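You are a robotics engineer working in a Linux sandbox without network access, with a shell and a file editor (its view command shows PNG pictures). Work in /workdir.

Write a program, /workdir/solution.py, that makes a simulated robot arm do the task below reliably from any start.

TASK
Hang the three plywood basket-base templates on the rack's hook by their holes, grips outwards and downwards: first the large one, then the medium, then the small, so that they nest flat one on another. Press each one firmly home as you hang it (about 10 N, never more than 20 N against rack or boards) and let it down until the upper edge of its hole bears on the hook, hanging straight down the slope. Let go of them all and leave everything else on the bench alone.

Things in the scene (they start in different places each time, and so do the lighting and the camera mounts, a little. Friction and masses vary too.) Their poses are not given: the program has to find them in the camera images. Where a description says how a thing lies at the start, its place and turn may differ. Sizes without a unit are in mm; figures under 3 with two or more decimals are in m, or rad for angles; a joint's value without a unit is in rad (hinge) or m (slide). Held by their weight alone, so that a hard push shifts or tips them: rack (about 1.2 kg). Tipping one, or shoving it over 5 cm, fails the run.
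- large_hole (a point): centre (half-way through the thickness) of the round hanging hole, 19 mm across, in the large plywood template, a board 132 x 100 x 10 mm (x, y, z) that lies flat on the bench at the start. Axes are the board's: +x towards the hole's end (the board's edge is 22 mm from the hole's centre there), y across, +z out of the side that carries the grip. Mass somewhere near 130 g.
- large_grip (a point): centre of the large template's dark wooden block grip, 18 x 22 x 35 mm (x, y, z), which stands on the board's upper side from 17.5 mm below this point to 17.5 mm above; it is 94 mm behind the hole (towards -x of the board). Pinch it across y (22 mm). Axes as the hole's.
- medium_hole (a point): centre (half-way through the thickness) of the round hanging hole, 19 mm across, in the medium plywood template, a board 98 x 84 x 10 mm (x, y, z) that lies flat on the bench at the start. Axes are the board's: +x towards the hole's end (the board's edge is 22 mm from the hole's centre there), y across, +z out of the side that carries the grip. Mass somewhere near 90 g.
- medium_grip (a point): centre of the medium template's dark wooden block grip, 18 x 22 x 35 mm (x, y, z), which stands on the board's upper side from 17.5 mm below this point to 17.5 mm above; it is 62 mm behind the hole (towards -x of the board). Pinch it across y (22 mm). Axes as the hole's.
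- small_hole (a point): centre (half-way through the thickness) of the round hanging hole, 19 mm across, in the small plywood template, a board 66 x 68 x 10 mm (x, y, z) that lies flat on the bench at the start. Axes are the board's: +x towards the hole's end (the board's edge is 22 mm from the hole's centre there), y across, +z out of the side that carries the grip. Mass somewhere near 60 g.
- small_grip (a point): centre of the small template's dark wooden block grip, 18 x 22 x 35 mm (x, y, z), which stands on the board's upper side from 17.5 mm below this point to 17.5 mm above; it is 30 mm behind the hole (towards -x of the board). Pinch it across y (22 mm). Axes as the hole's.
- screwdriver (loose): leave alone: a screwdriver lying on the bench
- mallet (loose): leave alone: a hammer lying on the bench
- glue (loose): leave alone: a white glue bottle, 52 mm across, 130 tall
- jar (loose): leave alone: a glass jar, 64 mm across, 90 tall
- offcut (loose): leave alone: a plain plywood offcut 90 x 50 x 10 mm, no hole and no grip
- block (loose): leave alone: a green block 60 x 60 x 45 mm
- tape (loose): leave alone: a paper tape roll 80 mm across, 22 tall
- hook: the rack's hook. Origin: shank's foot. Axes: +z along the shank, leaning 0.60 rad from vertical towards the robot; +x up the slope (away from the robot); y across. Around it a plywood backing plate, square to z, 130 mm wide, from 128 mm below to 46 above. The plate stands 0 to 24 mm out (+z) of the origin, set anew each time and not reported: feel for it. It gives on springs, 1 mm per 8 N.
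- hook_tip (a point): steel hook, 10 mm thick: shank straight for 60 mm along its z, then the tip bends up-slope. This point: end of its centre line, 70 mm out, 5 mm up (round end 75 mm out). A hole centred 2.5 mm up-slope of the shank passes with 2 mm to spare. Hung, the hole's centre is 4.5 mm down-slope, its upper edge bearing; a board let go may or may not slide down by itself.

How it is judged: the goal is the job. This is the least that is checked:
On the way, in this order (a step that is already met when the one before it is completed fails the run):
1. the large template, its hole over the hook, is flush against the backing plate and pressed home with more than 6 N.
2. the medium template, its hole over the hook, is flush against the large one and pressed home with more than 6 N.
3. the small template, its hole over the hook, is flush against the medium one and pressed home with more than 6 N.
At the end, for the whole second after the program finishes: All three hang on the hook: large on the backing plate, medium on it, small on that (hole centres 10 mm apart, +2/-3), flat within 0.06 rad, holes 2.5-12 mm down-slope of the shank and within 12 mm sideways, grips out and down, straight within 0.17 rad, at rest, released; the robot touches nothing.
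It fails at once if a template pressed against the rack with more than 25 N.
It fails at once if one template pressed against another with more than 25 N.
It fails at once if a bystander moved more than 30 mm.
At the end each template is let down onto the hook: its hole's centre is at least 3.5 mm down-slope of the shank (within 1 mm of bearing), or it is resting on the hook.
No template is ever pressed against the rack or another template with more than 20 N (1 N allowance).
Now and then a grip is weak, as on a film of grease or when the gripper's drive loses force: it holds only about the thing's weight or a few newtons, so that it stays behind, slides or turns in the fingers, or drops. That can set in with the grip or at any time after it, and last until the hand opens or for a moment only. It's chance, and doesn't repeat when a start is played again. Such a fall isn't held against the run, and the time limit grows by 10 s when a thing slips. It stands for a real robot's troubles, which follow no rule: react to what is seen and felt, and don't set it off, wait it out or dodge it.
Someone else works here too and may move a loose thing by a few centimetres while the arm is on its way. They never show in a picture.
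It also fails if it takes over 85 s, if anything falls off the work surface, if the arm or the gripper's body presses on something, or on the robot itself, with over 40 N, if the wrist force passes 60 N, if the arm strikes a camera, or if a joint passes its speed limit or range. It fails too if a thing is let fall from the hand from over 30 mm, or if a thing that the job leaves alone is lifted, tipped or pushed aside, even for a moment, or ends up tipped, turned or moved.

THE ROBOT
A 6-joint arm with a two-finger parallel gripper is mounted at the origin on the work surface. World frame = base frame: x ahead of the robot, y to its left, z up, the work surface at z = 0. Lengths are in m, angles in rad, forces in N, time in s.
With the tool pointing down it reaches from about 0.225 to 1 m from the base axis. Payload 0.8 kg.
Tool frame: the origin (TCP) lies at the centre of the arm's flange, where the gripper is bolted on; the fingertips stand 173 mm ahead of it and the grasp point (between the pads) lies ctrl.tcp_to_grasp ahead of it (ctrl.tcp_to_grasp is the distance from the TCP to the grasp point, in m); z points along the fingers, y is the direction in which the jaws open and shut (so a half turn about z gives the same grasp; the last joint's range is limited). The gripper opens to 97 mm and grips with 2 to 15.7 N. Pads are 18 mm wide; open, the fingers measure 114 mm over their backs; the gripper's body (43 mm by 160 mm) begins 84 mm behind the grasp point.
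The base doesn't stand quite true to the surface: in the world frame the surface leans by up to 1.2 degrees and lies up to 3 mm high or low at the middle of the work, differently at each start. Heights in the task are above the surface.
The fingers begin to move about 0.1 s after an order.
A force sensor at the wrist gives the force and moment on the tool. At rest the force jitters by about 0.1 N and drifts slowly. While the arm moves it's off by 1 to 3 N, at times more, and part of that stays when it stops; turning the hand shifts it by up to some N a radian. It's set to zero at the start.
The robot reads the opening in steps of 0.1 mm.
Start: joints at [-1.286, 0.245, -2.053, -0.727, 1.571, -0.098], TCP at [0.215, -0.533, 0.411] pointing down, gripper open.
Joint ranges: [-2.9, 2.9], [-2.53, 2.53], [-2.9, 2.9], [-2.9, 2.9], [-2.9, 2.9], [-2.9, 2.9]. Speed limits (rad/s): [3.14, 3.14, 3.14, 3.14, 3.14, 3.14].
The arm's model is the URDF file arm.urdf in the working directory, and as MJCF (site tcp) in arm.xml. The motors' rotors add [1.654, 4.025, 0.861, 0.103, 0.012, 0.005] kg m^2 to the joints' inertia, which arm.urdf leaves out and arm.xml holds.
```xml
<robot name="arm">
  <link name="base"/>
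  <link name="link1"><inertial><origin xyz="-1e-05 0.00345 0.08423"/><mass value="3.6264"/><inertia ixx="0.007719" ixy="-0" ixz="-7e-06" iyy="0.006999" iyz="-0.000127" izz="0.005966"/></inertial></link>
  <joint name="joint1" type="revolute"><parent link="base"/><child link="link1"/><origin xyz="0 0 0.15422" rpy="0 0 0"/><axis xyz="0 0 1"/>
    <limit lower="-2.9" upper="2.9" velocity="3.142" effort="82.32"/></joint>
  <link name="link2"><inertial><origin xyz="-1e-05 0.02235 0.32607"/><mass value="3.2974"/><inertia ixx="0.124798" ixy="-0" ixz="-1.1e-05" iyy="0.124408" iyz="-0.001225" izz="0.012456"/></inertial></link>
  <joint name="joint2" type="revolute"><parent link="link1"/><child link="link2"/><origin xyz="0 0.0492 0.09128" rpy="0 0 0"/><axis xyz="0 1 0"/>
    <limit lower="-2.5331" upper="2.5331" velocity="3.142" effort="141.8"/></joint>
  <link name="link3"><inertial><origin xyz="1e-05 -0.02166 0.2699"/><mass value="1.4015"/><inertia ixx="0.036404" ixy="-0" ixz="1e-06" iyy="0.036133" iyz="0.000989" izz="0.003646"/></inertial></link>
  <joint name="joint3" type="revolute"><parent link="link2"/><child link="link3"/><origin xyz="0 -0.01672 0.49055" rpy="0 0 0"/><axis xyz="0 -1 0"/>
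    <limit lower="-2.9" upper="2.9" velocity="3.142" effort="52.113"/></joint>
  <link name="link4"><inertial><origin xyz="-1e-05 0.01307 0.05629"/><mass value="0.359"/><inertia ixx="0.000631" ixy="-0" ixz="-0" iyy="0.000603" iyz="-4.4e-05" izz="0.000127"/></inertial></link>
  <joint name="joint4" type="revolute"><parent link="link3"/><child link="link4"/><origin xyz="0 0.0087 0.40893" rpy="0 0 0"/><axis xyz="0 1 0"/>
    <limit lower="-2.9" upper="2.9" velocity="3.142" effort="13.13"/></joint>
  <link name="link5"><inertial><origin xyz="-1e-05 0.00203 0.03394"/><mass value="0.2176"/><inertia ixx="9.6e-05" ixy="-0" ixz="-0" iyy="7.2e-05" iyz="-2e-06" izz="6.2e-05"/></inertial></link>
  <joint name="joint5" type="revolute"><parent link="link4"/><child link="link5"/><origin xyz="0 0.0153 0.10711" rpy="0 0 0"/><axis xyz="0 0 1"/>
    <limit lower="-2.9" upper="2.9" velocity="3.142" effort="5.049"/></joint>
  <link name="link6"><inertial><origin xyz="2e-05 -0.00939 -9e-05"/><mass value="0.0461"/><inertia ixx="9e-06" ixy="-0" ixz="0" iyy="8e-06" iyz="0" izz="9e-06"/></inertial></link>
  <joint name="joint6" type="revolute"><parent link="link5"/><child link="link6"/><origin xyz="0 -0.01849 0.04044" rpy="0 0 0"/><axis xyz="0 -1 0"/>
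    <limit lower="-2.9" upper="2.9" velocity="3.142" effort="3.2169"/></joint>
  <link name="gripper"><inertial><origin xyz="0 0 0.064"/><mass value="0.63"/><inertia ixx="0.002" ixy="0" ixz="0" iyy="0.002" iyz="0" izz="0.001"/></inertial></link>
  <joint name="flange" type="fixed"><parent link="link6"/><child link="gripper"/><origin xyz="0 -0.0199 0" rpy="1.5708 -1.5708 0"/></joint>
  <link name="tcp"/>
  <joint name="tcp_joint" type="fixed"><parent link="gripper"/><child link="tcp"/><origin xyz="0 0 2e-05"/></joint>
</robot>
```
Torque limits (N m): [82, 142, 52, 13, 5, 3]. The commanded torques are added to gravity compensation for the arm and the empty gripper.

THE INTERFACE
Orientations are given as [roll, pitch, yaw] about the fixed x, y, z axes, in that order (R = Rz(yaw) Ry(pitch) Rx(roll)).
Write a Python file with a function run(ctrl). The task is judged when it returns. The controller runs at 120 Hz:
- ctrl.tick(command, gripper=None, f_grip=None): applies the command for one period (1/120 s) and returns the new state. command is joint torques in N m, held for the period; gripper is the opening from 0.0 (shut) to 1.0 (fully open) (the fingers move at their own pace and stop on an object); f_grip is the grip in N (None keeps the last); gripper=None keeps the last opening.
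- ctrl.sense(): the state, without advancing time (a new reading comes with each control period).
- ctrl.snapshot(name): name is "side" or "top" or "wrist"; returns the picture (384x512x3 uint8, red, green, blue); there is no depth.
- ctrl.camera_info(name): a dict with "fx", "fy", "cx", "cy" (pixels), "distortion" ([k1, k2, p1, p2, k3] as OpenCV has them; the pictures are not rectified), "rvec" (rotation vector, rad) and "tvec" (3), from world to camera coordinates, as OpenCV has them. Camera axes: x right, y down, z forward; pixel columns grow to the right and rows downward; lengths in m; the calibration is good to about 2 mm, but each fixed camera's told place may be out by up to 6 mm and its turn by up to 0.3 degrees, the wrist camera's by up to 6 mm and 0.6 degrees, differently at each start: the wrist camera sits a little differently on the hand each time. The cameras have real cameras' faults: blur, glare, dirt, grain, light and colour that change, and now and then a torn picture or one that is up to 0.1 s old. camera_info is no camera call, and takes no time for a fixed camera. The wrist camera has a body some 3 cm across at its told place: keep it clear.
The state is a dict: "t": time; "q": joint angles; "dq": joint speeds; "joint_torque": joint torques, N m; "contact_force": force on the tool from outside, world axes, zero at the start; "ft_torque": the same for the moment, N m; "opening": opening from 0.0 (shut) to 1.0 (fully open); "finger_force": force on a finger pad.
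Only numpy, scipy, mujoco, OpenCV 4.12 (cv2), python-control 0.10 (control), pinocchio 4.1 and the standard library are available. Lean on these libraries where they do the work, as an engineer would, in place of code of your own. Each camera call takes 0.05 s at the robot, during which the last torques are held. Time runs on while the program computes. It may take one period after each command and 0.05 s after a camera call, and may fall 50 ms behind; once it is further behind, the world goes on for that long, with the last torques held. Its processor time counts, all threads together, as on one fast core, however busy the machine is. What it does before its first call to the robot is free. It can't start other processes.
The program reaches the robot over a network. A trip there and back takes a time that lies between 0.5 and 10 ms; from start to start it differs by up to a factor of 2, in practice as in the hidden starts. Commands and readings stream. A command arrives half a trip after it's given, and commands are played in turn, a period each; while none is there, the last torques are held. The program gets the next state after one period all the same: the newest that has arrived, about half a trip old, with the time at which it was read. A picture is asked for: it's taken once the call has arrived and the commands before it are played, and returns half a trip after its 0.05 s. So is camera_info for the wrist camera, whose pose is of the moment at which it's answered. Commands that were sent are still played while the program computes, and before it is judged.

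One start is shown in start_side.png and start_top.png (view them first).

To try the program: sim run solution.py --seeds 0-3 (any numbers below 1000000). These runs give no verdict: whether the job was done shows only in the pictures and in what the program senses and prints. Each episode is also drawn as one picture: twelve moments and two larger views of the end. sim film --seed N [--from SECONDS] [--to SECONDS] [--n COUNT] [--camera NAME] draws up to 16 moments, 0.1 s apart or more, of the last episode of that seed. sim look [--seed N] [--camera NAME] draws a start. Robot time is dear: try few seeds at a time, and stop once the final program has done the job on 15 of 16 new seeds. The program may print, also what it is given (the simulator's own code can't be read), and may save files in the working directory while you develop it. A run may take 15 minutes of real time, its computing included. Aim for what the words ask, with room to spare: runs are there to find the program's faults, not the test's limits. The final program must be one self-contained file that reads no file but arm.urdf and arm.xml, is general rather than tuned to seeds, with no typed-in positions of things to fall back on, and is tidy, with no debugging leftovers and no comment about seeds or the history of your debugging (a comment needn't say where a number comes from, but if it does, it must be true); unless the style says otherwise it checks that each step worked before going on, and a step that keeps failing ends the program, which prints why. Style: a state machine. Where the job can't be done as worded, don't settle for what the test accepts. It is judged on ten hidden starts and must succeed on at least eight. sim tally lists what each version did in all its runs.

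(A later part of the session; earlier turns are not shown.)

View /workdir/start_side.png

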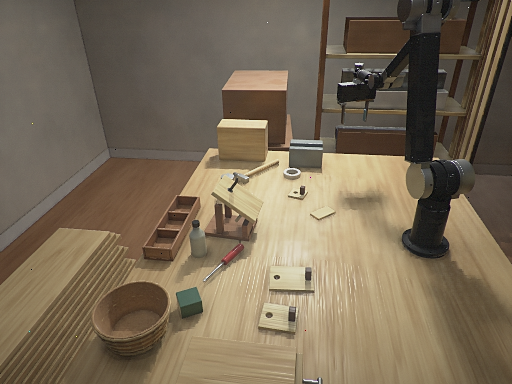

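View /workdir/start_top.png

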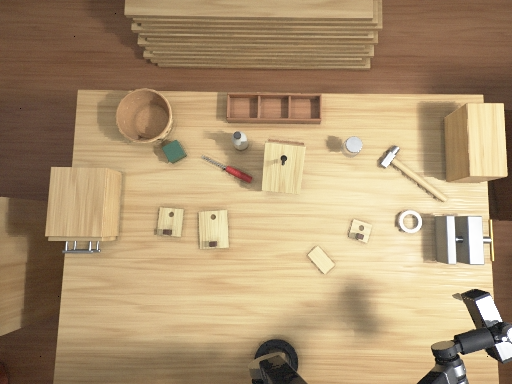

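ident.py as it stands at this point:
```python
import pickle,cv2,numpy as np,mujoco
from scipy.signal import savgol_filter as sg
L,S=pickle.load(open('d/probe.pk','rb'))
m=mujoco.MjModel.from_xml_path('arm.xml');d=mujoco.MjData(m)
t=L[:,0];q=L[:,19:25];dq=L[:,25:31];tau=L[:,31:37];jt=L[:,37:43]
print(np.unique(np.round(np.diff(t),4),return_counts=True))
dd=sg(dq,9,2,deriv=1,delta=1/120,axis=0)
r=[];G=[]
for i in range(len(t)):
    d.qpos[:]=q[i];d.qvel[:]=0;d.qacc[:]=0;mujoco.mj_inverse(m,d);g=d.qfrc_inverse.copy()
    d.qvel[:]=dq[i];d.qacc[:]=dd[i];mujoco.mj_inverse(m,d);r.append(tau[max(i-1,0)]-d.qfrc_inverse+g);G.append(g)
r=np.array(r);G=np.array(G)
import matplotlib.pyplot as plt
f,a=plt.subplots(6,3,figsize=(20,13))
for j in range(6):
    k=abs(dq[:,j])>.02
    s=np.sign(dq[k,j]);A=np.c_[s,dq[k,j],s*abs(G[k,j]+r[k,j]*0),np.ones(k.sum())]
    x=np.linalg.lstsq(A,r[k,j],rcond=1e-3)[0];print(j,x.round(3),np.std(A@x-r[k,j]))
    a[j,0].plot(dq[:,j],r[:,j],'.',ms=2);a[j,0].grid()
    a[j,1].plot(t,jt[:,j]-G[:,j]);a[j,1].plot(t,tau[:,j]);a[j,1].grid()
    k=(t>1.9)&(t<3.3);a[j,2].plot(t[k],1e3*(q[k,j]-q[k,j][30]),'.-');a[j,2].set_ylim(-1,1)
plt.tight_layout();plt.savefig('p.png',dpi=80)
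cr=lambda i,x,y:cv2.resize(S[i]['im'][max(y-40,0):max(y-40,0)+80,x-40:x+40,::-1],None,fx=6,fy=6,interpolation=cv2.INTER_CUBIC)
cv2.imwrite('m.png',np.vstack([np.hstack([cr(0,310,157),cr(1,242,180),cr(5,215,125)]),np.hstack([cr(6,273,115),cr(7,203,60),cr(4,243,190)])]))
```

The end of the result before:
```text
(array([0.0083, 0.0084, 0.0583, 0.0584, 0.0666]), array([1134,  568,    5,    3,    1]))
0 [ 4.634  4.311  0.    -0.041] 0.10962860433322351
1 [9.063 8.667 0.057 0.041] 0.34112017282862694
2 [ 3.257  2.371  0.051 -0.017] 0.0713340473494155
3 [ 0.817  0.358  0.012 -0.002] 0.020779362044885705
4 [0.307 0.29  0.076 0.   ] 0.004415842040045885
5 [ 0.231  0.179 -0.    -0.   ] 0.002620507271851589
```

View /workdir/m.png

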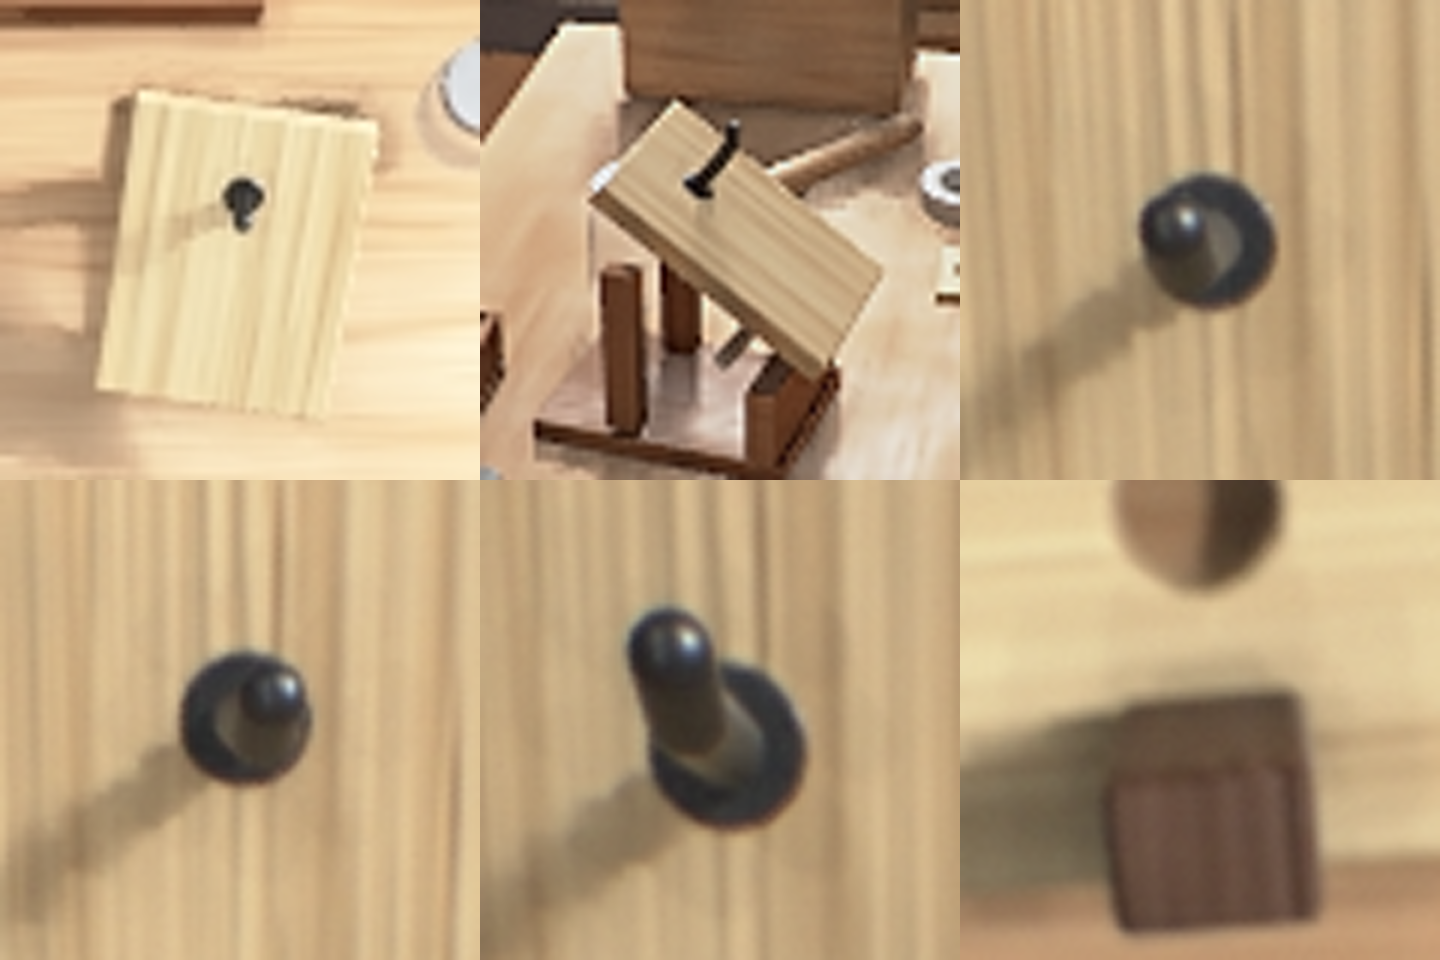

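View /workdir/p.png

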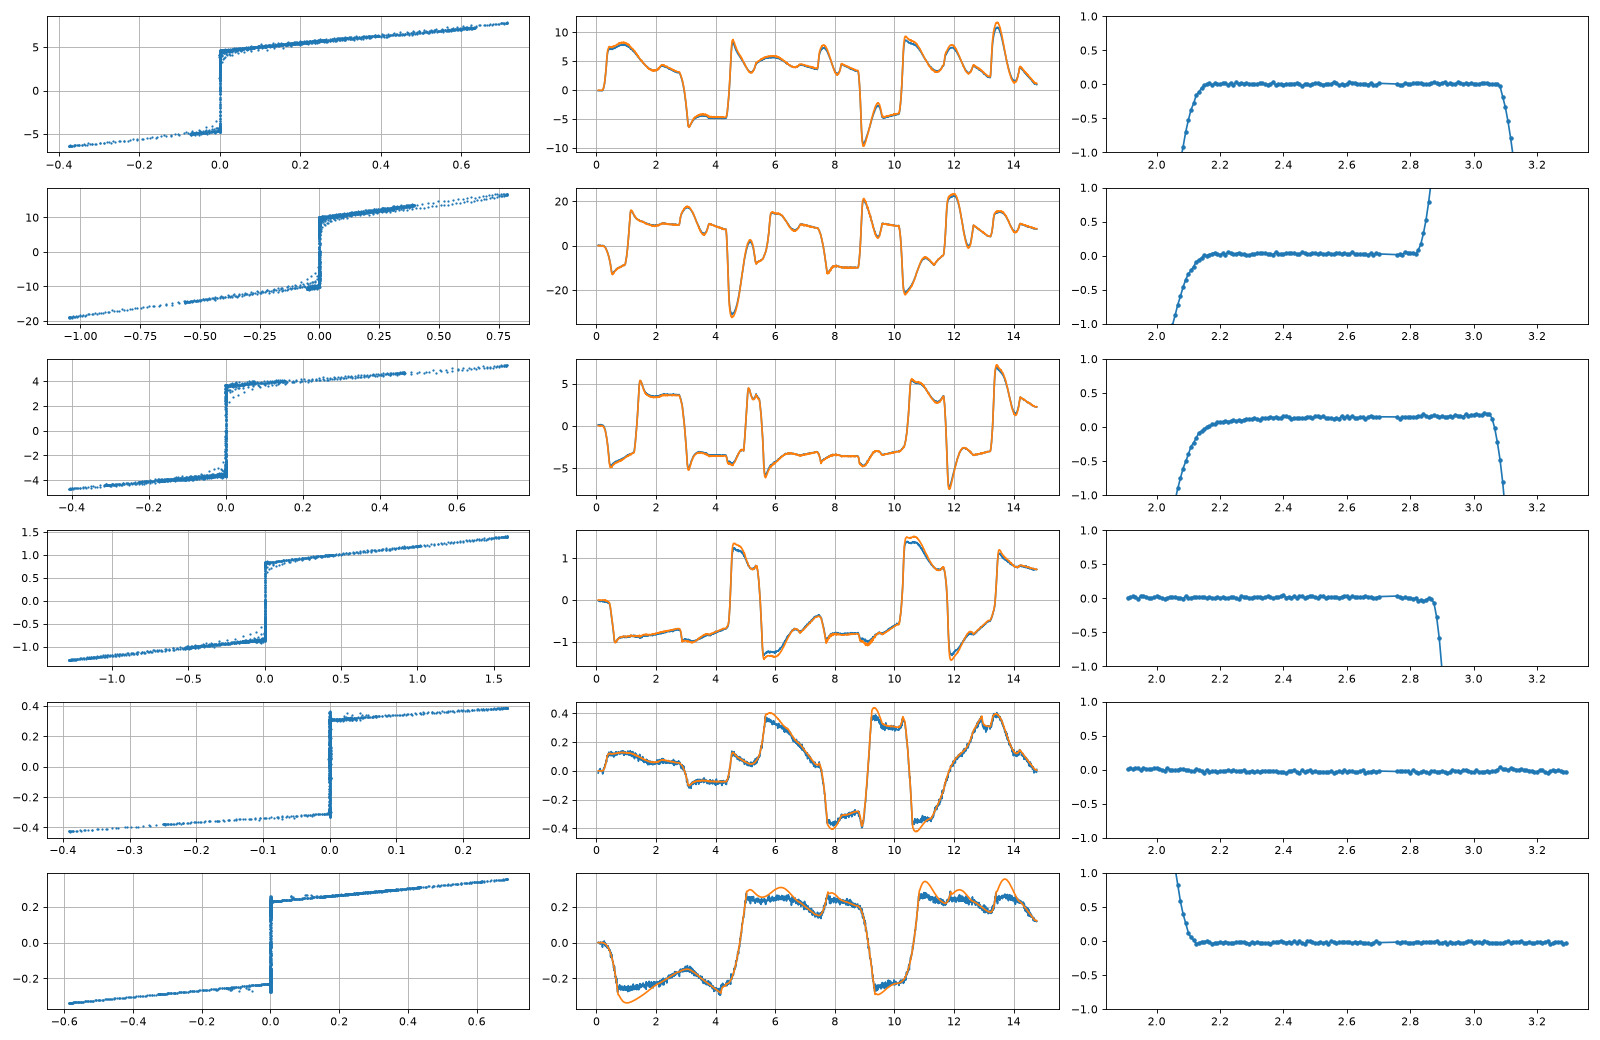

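```bash
cd /workdir; cat > arm.py <<'E'
import numpy as np, mujoco, cv2
DT=1/120
def rot(v): return cv2.Rodrigues(np.asarray(v,float))[0]
def rotvec(R):
    from scipy.spatial.transform import Rotation
    return Rotation.from_matrix(R).as_rotvec()
def rz(a): return rot([0,0,a])
def ry(a): return rot([0,a,0])
DOWN=np.diag([1.,-1,-1])
FC=np.array([4.6,9.8,3.6,.83,.31,.23]); FV=np.array([4.3,8.7,2.4,.36,.29,.18])
P=dict(kp=600,kd=38,ki=2000,lam=12,v0=np.array([.004,.004,.006,.012,.02,.03]),fr=.85,kx=np.array([0,0,0,0,10,8.]),kdx=np.array([0,0,0,0,.15,.05]))
class Arm:
    def __init__(s,c):
        s.c=c; s.m=mujoco.MjModel.from_xml_path('arm.xml'); s.d=mujoco.MjData(s.m); s.m.opt.gravity[:]=0
        s.s=c.sense(); s.qr=s.s['q'].copy(); s.vr=np.zeros(6); s.I=np.zeros(6); s.log=[]; s.p,s.R=s.fk(s.qr); s.g=1.;s.shots=[]
    def fk(s,q):
        s.d.qpos[:]=q; mujoco.mj_kinematics(s.m,s.d); R=s.d.site_xmat[0].reshape(3,3).copy()
        return s.d.site_xpos[0]+R[:,2]*.1612,R
    def ik(s,p,R):
        q=s.qr.copy(); J=np.zeros((6,6))
        for _ in range(2):
            p0,R0=s.fk(q); mujoco.mj_comPos(s.m,s.d); mujoco.mj_jac(s.m,s.d,J[:3],J[3:],p0,7)
            E=R@R0.T
            q+=np.linalg.solve(J,np.r_[p-p0,(E-E.T)[[2,0,1],[1,2,0]]/2])
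        return q
    def step(s,p,R):
        q=s.ik(p,R); v=(q-s.qr)/DT; a=(v-s.vr)/DT
        e=s.qr-s.vr*DT-s.s['q']; ev=s.vr-a*DT/2-s.s['dq']
        s.qr,s.vr,s.p,s.R=q,v,p,R
        s.d.qpos[:]=s.s['q']; s.d.qvel[:]=v; mujoco.mj_forward(s.m,s.d); M=np.zeros((6,6)); mujoco.mj_fullM(s.m,s.d,M)
        K=M*P['kp']+np.diag(P['kx'])
        s.I=np.clip(s.I+np.diag(K)*e*DT*P['ki']/P['kp'],-.5*FC,.5*FC)
        tau=M@(a+P['kd']*ev)+K@e+P['kdx']*ev+s.I+s.d.qfrc_bias+FV*v+P['fr']*FC*np.tanh((v+P['lam']*e)/P['v0'])
        s.s=s.c.tick(tau,gripper=s.g,f_grip=15.7)
        s.log.append(np.r_[s.s['t'],q,v,a,s.s['q'],s.s['dq'],tau,s.s['joint_torque'],s.s['contact_force'],s.s['ft_torque'],s.s['opening'],s.s['finger_force'],e])
    def move(s,p,R,T):
        p0,R0=s.p,s.R; w=rotvec(R@R0.T); n=int(T/DT)
        for i in range(1,n+1):
            u=i/n; u=u**3*(10-15*u+6*u*u); s.step(p0+(np.array(p)-p0)*u,rot(w*u)@R0)
    def hold(s,T):
        for i in range(int(T/DT)): s.step(s.p,s.R)
    def shot(s,n):
        im=s.c.snapshot(n); ci=s.c.camera_info(n); s.hold(.02); s.shots.append(dict(name=n,im=im,ci=ci,pose=s.fk(s.s['q']),op=s.s['opening'],t=s.s['t']))
E
cat > lsim.py <<'E'
import numpy as np, mujoco, arm, sys
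from arm import *
class C:
    def __init__(s,fs,delay):
        s.m=mujoco.MjModel.from_xml_path('arm.xml'); s.m.opt.gravity[:]=0; s.m.opt.timestep=DT/8; s.m.opt.integrator=3
        s.m.dof_frictionloss[:]=FC*fs; s.m.dof_damping[:]=FV*fs; s.m.dof_solref[:]=[.003,1]; s.m.dof_solimp[:,:2]=[.999,.9999]
        s.d=mujoco.MjData(s.m); s.d.qpos[:]=[-1.286, 0.245, -2.053, -0.727, 1.571, -0.098]; s.k=delay; s.h=[s.rd()]*40
    def rd(s): return dict(t=s.d.time,q=s.d.qpos+np.random.randn(6)*1.5e-5,dq=s.d.qvel+np.random.randn(6)*6e-4,joint_torque=np.zeros(6),contact_force=np.zeros(3),ft_torque=np.zeros(3),opening=1,finger_force=0)
    def sense(s): return s.h[-1]
    def tick(s,tau,**k):
        s.d.qfrc_applied[:]=tau
        for i in range(8): mujoco.mj_step(s.m,s.d); s.h.append(s.rd())
        return s.h[-1-s.k]
def test(fs,dl):
    a=Arm(C(fs,dl)); a.move([.5,-.3,.2],DOWN,1.3); a.hold(.5); R=rz(-.15)@ry(-.6)@DOWN
    a.move([.54,-.12,.25],R,1.2); a.hold(.5); a.move(a.p+R[:,2]*.06,R,2); a.move(a.p+R[:,2]*.005,R,1);a.move(a.p-R[:,0]*.007,R,1);a.move(a.p+R[:,1]*.003,R,1); a.hold(1)
    L=np.array(a.log); E=np.array([a.fk(l[19:25]+l[-6:])[0]-a.fk(l[19:25])[0] for l in L])*1e3
    return L,E
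if __name__=='__main__':
    import matplotlib.pyplot as plt
    f,ax=plt.subplots(6,3,figsize=(20,13))
    for i,(fs,dl) in enumerate([(1,4),(1,12),(.75,4),(.75,12),(1.3,4),(1.3,12)]):
        L,E=test(fs,dl); ax[i,0].plot(L[:,0],E);ax[i,0].set_title(str((fs,dl)));ax[i,0].grid();ax[i,1].plot(L[:,0],L[:,-6:]*1e3);ax[i,2].plot(L[:,0],L[:,31:37]/FC)
    plt.tight_layout();plt.savefig('p.png',dpi=80)
E
python lsim.py
python - <<'E'
import pickle,cv2,numpy as np
L,S=pickle.load(open('d/probe.pk','rb'))
np.set_printoptions(precision=4,suppress=True)
for s in S[2:]:
    c=s['ci'];p,R=s['pose'];Rc=cv2.Rodrigues(np.array(c['rvec']))[0]; pc=-Rc.T@np.array(c['tvec']);print(R.T@(pc-p),cv2.Rodrigues(R.T@Rc.T)[0].ravel(),s['op'])
def f(im):
    l=np.log(cv2.GaussianBlur(im.astype(np.float32),(0,0),.7)+8)
    n=lambda x,k:np.clip(128+(x-np.median(x))*k,0,255).astype(np.uint8)
    return np.hstack([n(l[...,1]-l[...,0],900),n(l[...,1]-l[...,2],500),n(l[...,1]-.65*l[...,0]-.35*l[...,2],1500)])
cv2.imwrite('m.png',np.vstack([f(S[0]['im']),f(S[5]['im']),f(S[9]['im']),f(cv2.imread('pics/look_6.png')[...,::-1])]))
E
```

View /workdir/m.png

View /workdir/p.png

```text
[ 0.0689  0.0247 -0.141 ] [-0.2006 -0.1978  1.561 ] 1.0006317315658657
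[ 0.0689  0.0247 -0.141 ] [-0.2006 -0.1978  1.561 ] 1.0006317315658657
[ 0.0688  0.0249 -0.141 ] [-0.2005 -0.1982  1.5633] 1.0006317315658657
[ 0.0689  0.0247 -0.141 ] [-0.2006 -0.1978  1.561 ] 1.0006317315658657
[ 0.0689  0.0247 -0.141 ] [-0.2006 -0.1978  1.561 ] 0.2498239436619718
[ 0.0689  0.0247 -0.141 ] [-0.2006 -0.1978  1.561 ] 0.2498239436619718
[ 0.0689  0.0247 -0.141 ] [-0.2008 -0.1976  1.561 ] 0.599844656172328
[ 0.0689  0.0247 -0.141 ] [-0.2006 -0.1978  1.561 ] 0.599844656172328
```

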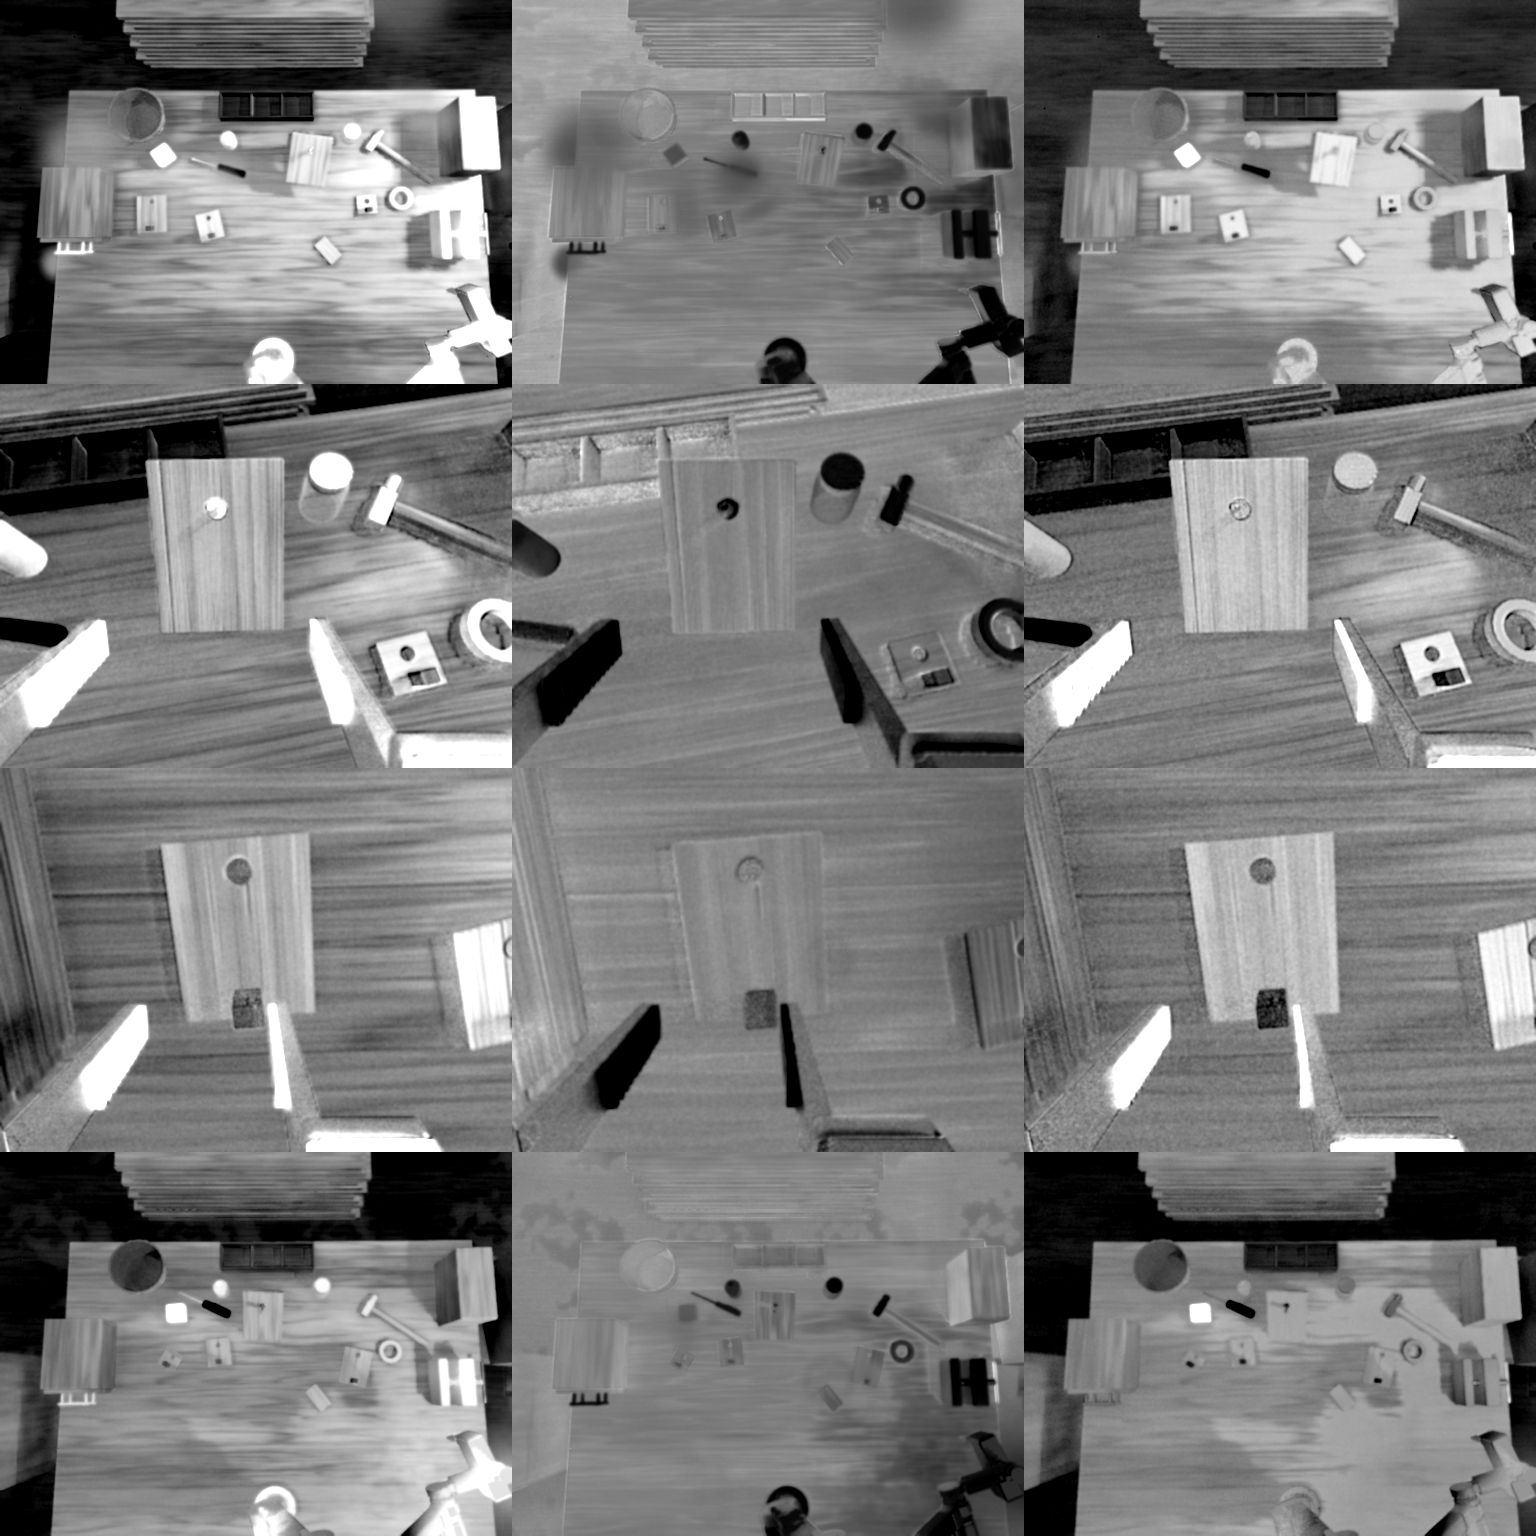

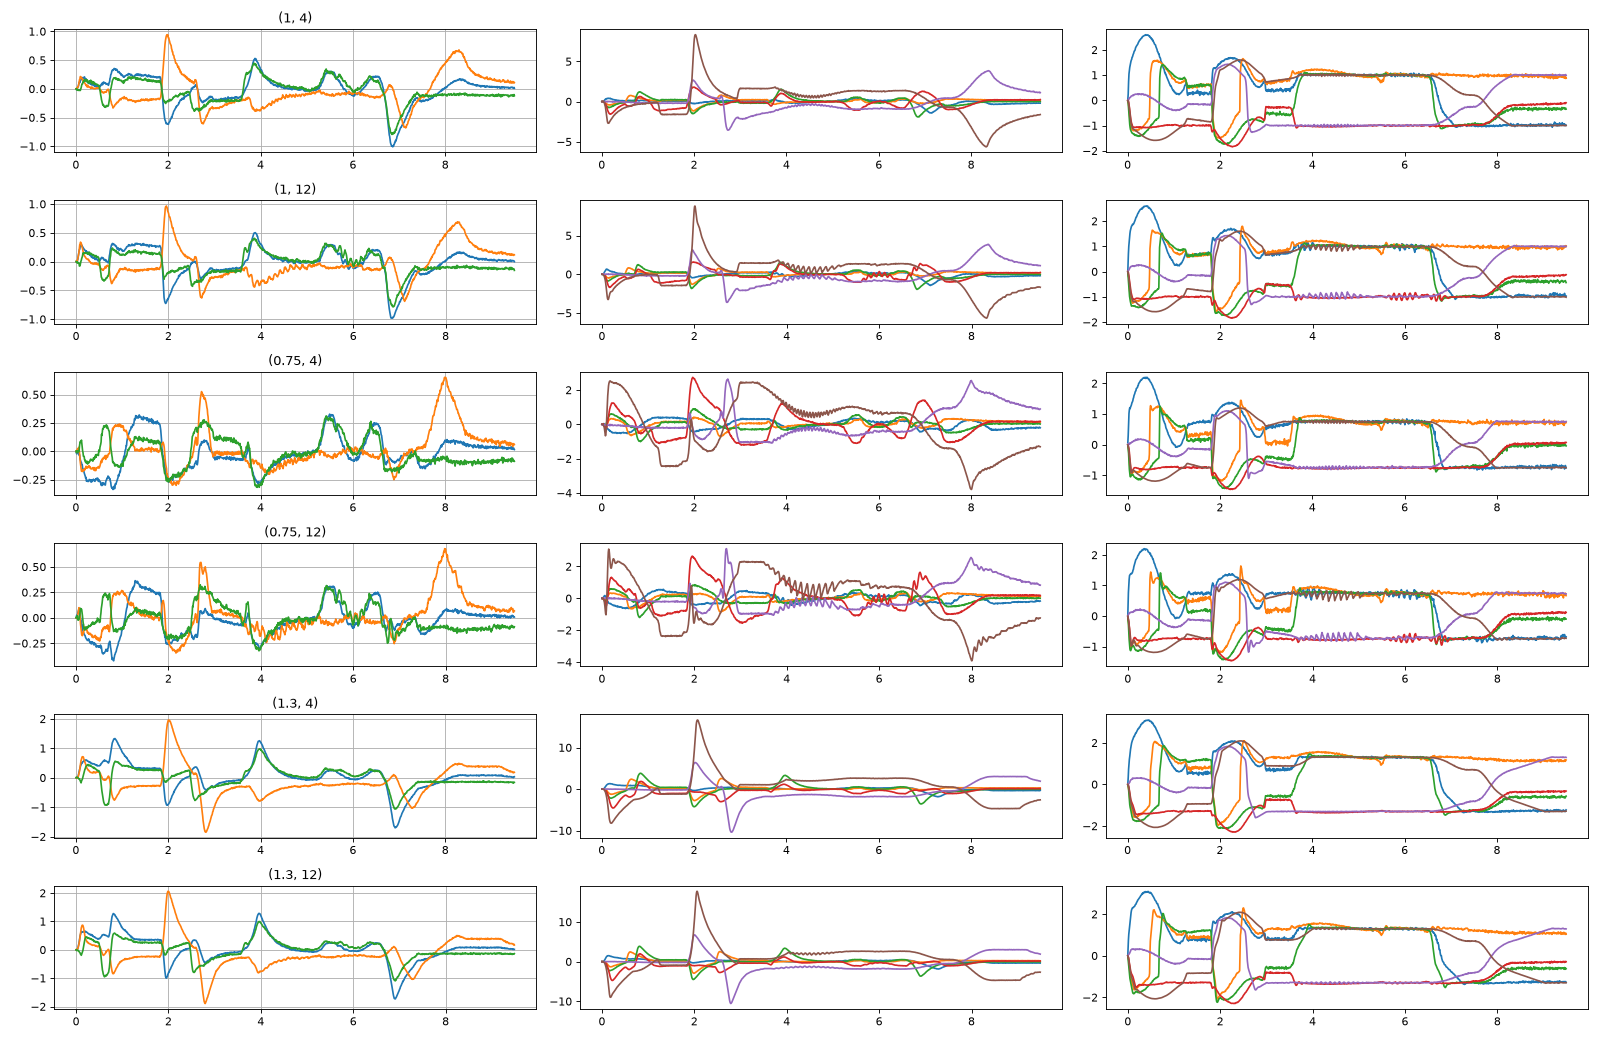

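```bash
cd /workdir; sed -i "s/np.tanh((v+P\['lam'\]\*e)/np.tanh((v+P['lam']*e+.25*ev)/" arm.py; python lsim.py
(cat arm.py; cat <<'E'
import pickle,zlib
def run(c):
    a=Arm(c)
    for n in ['top','side','wrist','top']: a.shot(n)
    a.move([.46,-.3,.14],DOWN,1.3); a.hold(.15); a.shot('wrist')
    R=ry(-.6)@DOWN
    a.move([.5,-.12,.28],R,1.); a.hold(.15); a.shot('wrist')
    a.move([.5,.02,.28],R,.7); a.hold(.15); a.shot('wrist')
    a.move([.43,.22,.14],DOWN,1.); a.hold(.15); a.shot('wrist')
    a.move([.45,.40,.14],DOWN,.8); a.hold(.15); a.shot('wrist')
    k=zlib.crc32(a.shots[0]['ci']['tvec'].tobytes())%100000
    print(k)
    pickle.dump((np.array(a.log),a.shots),open(f'd/c_{k}.pk','wb'))
E
) > probe.py; sim run probe.py --seeds 1-8 | grep -v drawn
(cat arm.py; cat <<'E'
import pickle,zlib
def run(c):
    a=Arm(c)
    for n in ['top','side','wrist','top']: a.shot(n)
    k=zlib.crc32(a.shots[0]['ci']['tvec'].tobytes())%100000
    pickle.dump((np.array(a.log),a.shots),open(f'd/t_{k}.pk','wb'))
E
) > probe2.py; sim run probe2.py --seeds 9-20 | tail -1
python - <<'E'
import pickle,cv2,numpy as np,glob
rows=[]
for f in sorted(glob.glob('d/c_*')):
    L,S=pickle.load(open(f,'rb')); rows.append(np.hstack([cv2.resize(s['im'][...,::-1],None,fx=.6,fy=.6,interpolation=cv2.INTER_AREA) for s in [S[0]]+S[4:]]))
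    dq=L[:,25:31];tau=L[:,31:37];o=[]
    for j in range(6):
        k=abs(dq[:,j])>.03; o.append(np.linalg.lstsq(np.c_[np.sign(dq[k,j]),dq[k,j],L[k,13:19]],tau[k,j])[0][0])
    print(f,np.round(o,2),np.abs(L[:,-6:]).max(0).round(4),np.unique(np.diff(L[:,0]).round(2)))
cv2.imwrite('m.png',np.vstack(rows))
E
```

View /workdir/m.png

```text
seed 1: ran (7.46 s)
  peaks (forces smoothed over 0.04 s; joint_speed as a share of its limit): {'wrist_N': 1.08, 'joint_speed': 0.36}
  printed:
    3072
seed 2: ran (7.46 s)
  peaks (forces smoothed over 0.04 s; joint_speed as a share of its limit): {'wrist_N': 1.08, 'joint_speed': 0.36}; upsets: ['large was moved 19 mm at 5.4 s']
  printed:
    72549
seed 3: ran (7.46 s)
  peaks (forces smoothed over 0.04 s; joint_speed as a share of its limit): {'wrist_N': 1.09, 'joint_speed': 0.36}; upsets: ['large was moved 25 mm at 4.6 s']
  printed:
    48547
seed 4: ran (7.46 s)
  peaks (forces smoothed over 0.04 s; joint_speed as a share of its limit): {'wrist_N': 1.07, 'joint_speed': 0.36}
  printed:
    86072
seed 5: ran (7.46 s)
  peaks (forces smoothed over 0.04 s; joint_speed as a share of its limit): {'wrist_N': 1.08, 'joint_speed': 0.36}
  printed:
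    58621
seed 6: ran (7.46 s)
  peaks (forces smoothed over 0.04 s; joint_speed as a share of its limit): {'wrist_N': 1.1, 'joint_speed': 0.36}
  printed:
    84199
seed 7: ran (7.46 s)
  peaks (forces smoothed over 0.04 s; joint_speed as a share of its limit): {'wrist_N': 1.08, 'joint_speed': 0.36}
  printed:
    7050
seed 8: ran (7.46 s)
  peaks (forces smoothed over 0.04 s; joint_speed as a share of its limit): {'wrist_N': 1.08, 'joint_speed': 0.36}; upsets: ['large was moved 16 mm at 4.5 s']
  printed:
    9730
8 run
12 run
d/c_3072.pk [ 4.62 10.03  3.69  0.84  0.32  0.23] [0.0004 0.0011 0.0013 0.0029 0.0052 0.0075] [0.01 0.06 0.07]
d/c_48547.pk [ 4.62 10.04  3.68  0.84  0.32  0.23] [0.0004 0.0011 0.0013 0.0029 0.005  0.0075] [0.01 0.06 0.07]
d/c_58621.pk [ 4.62 10.04  3.69  0.84  0.32  0.23] [0.0004 0.0011 0.0013 0.0029 0.005  0.0075] [0.01 0.06 0.07]
d/c_7050.pk [ 4.62 10.04  3.67  0.84  0.32  0.23] [0.0004 0.0011 0.0013 0.0031 0.005  0.0075] [0.01 0.06 0.07]
d/c_72549.pk [ 4.62 10.03  3.67  0.84  0.32  0.23] [0.0004 0.0011 0.0013 0.003  0.0051 0.0072] [0.01 0.06 0.07]
d/c_84199.pk [ 4.63 10.03  3.68  0.84  0.32  0.23] [0.0004 0.0011 0.0013 0.003  0.0051 0.0075] [0.01 0.06 0.07]
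d/c_86072.pk [ 4.62 10.03  3.68  0.84  0.32  0.23] [0.0004 0.0011 0.0013 0.0029 0.0051 0.0076] [0.01 0.06 0.07]
d/c_9730.pk [ 4.63 10.03  3.65  0.84  0.32  0.23] [0.0004 0.0011 0.0013 0.0032 0.0051 0.0068] [0.01 0.06 0.07]
```

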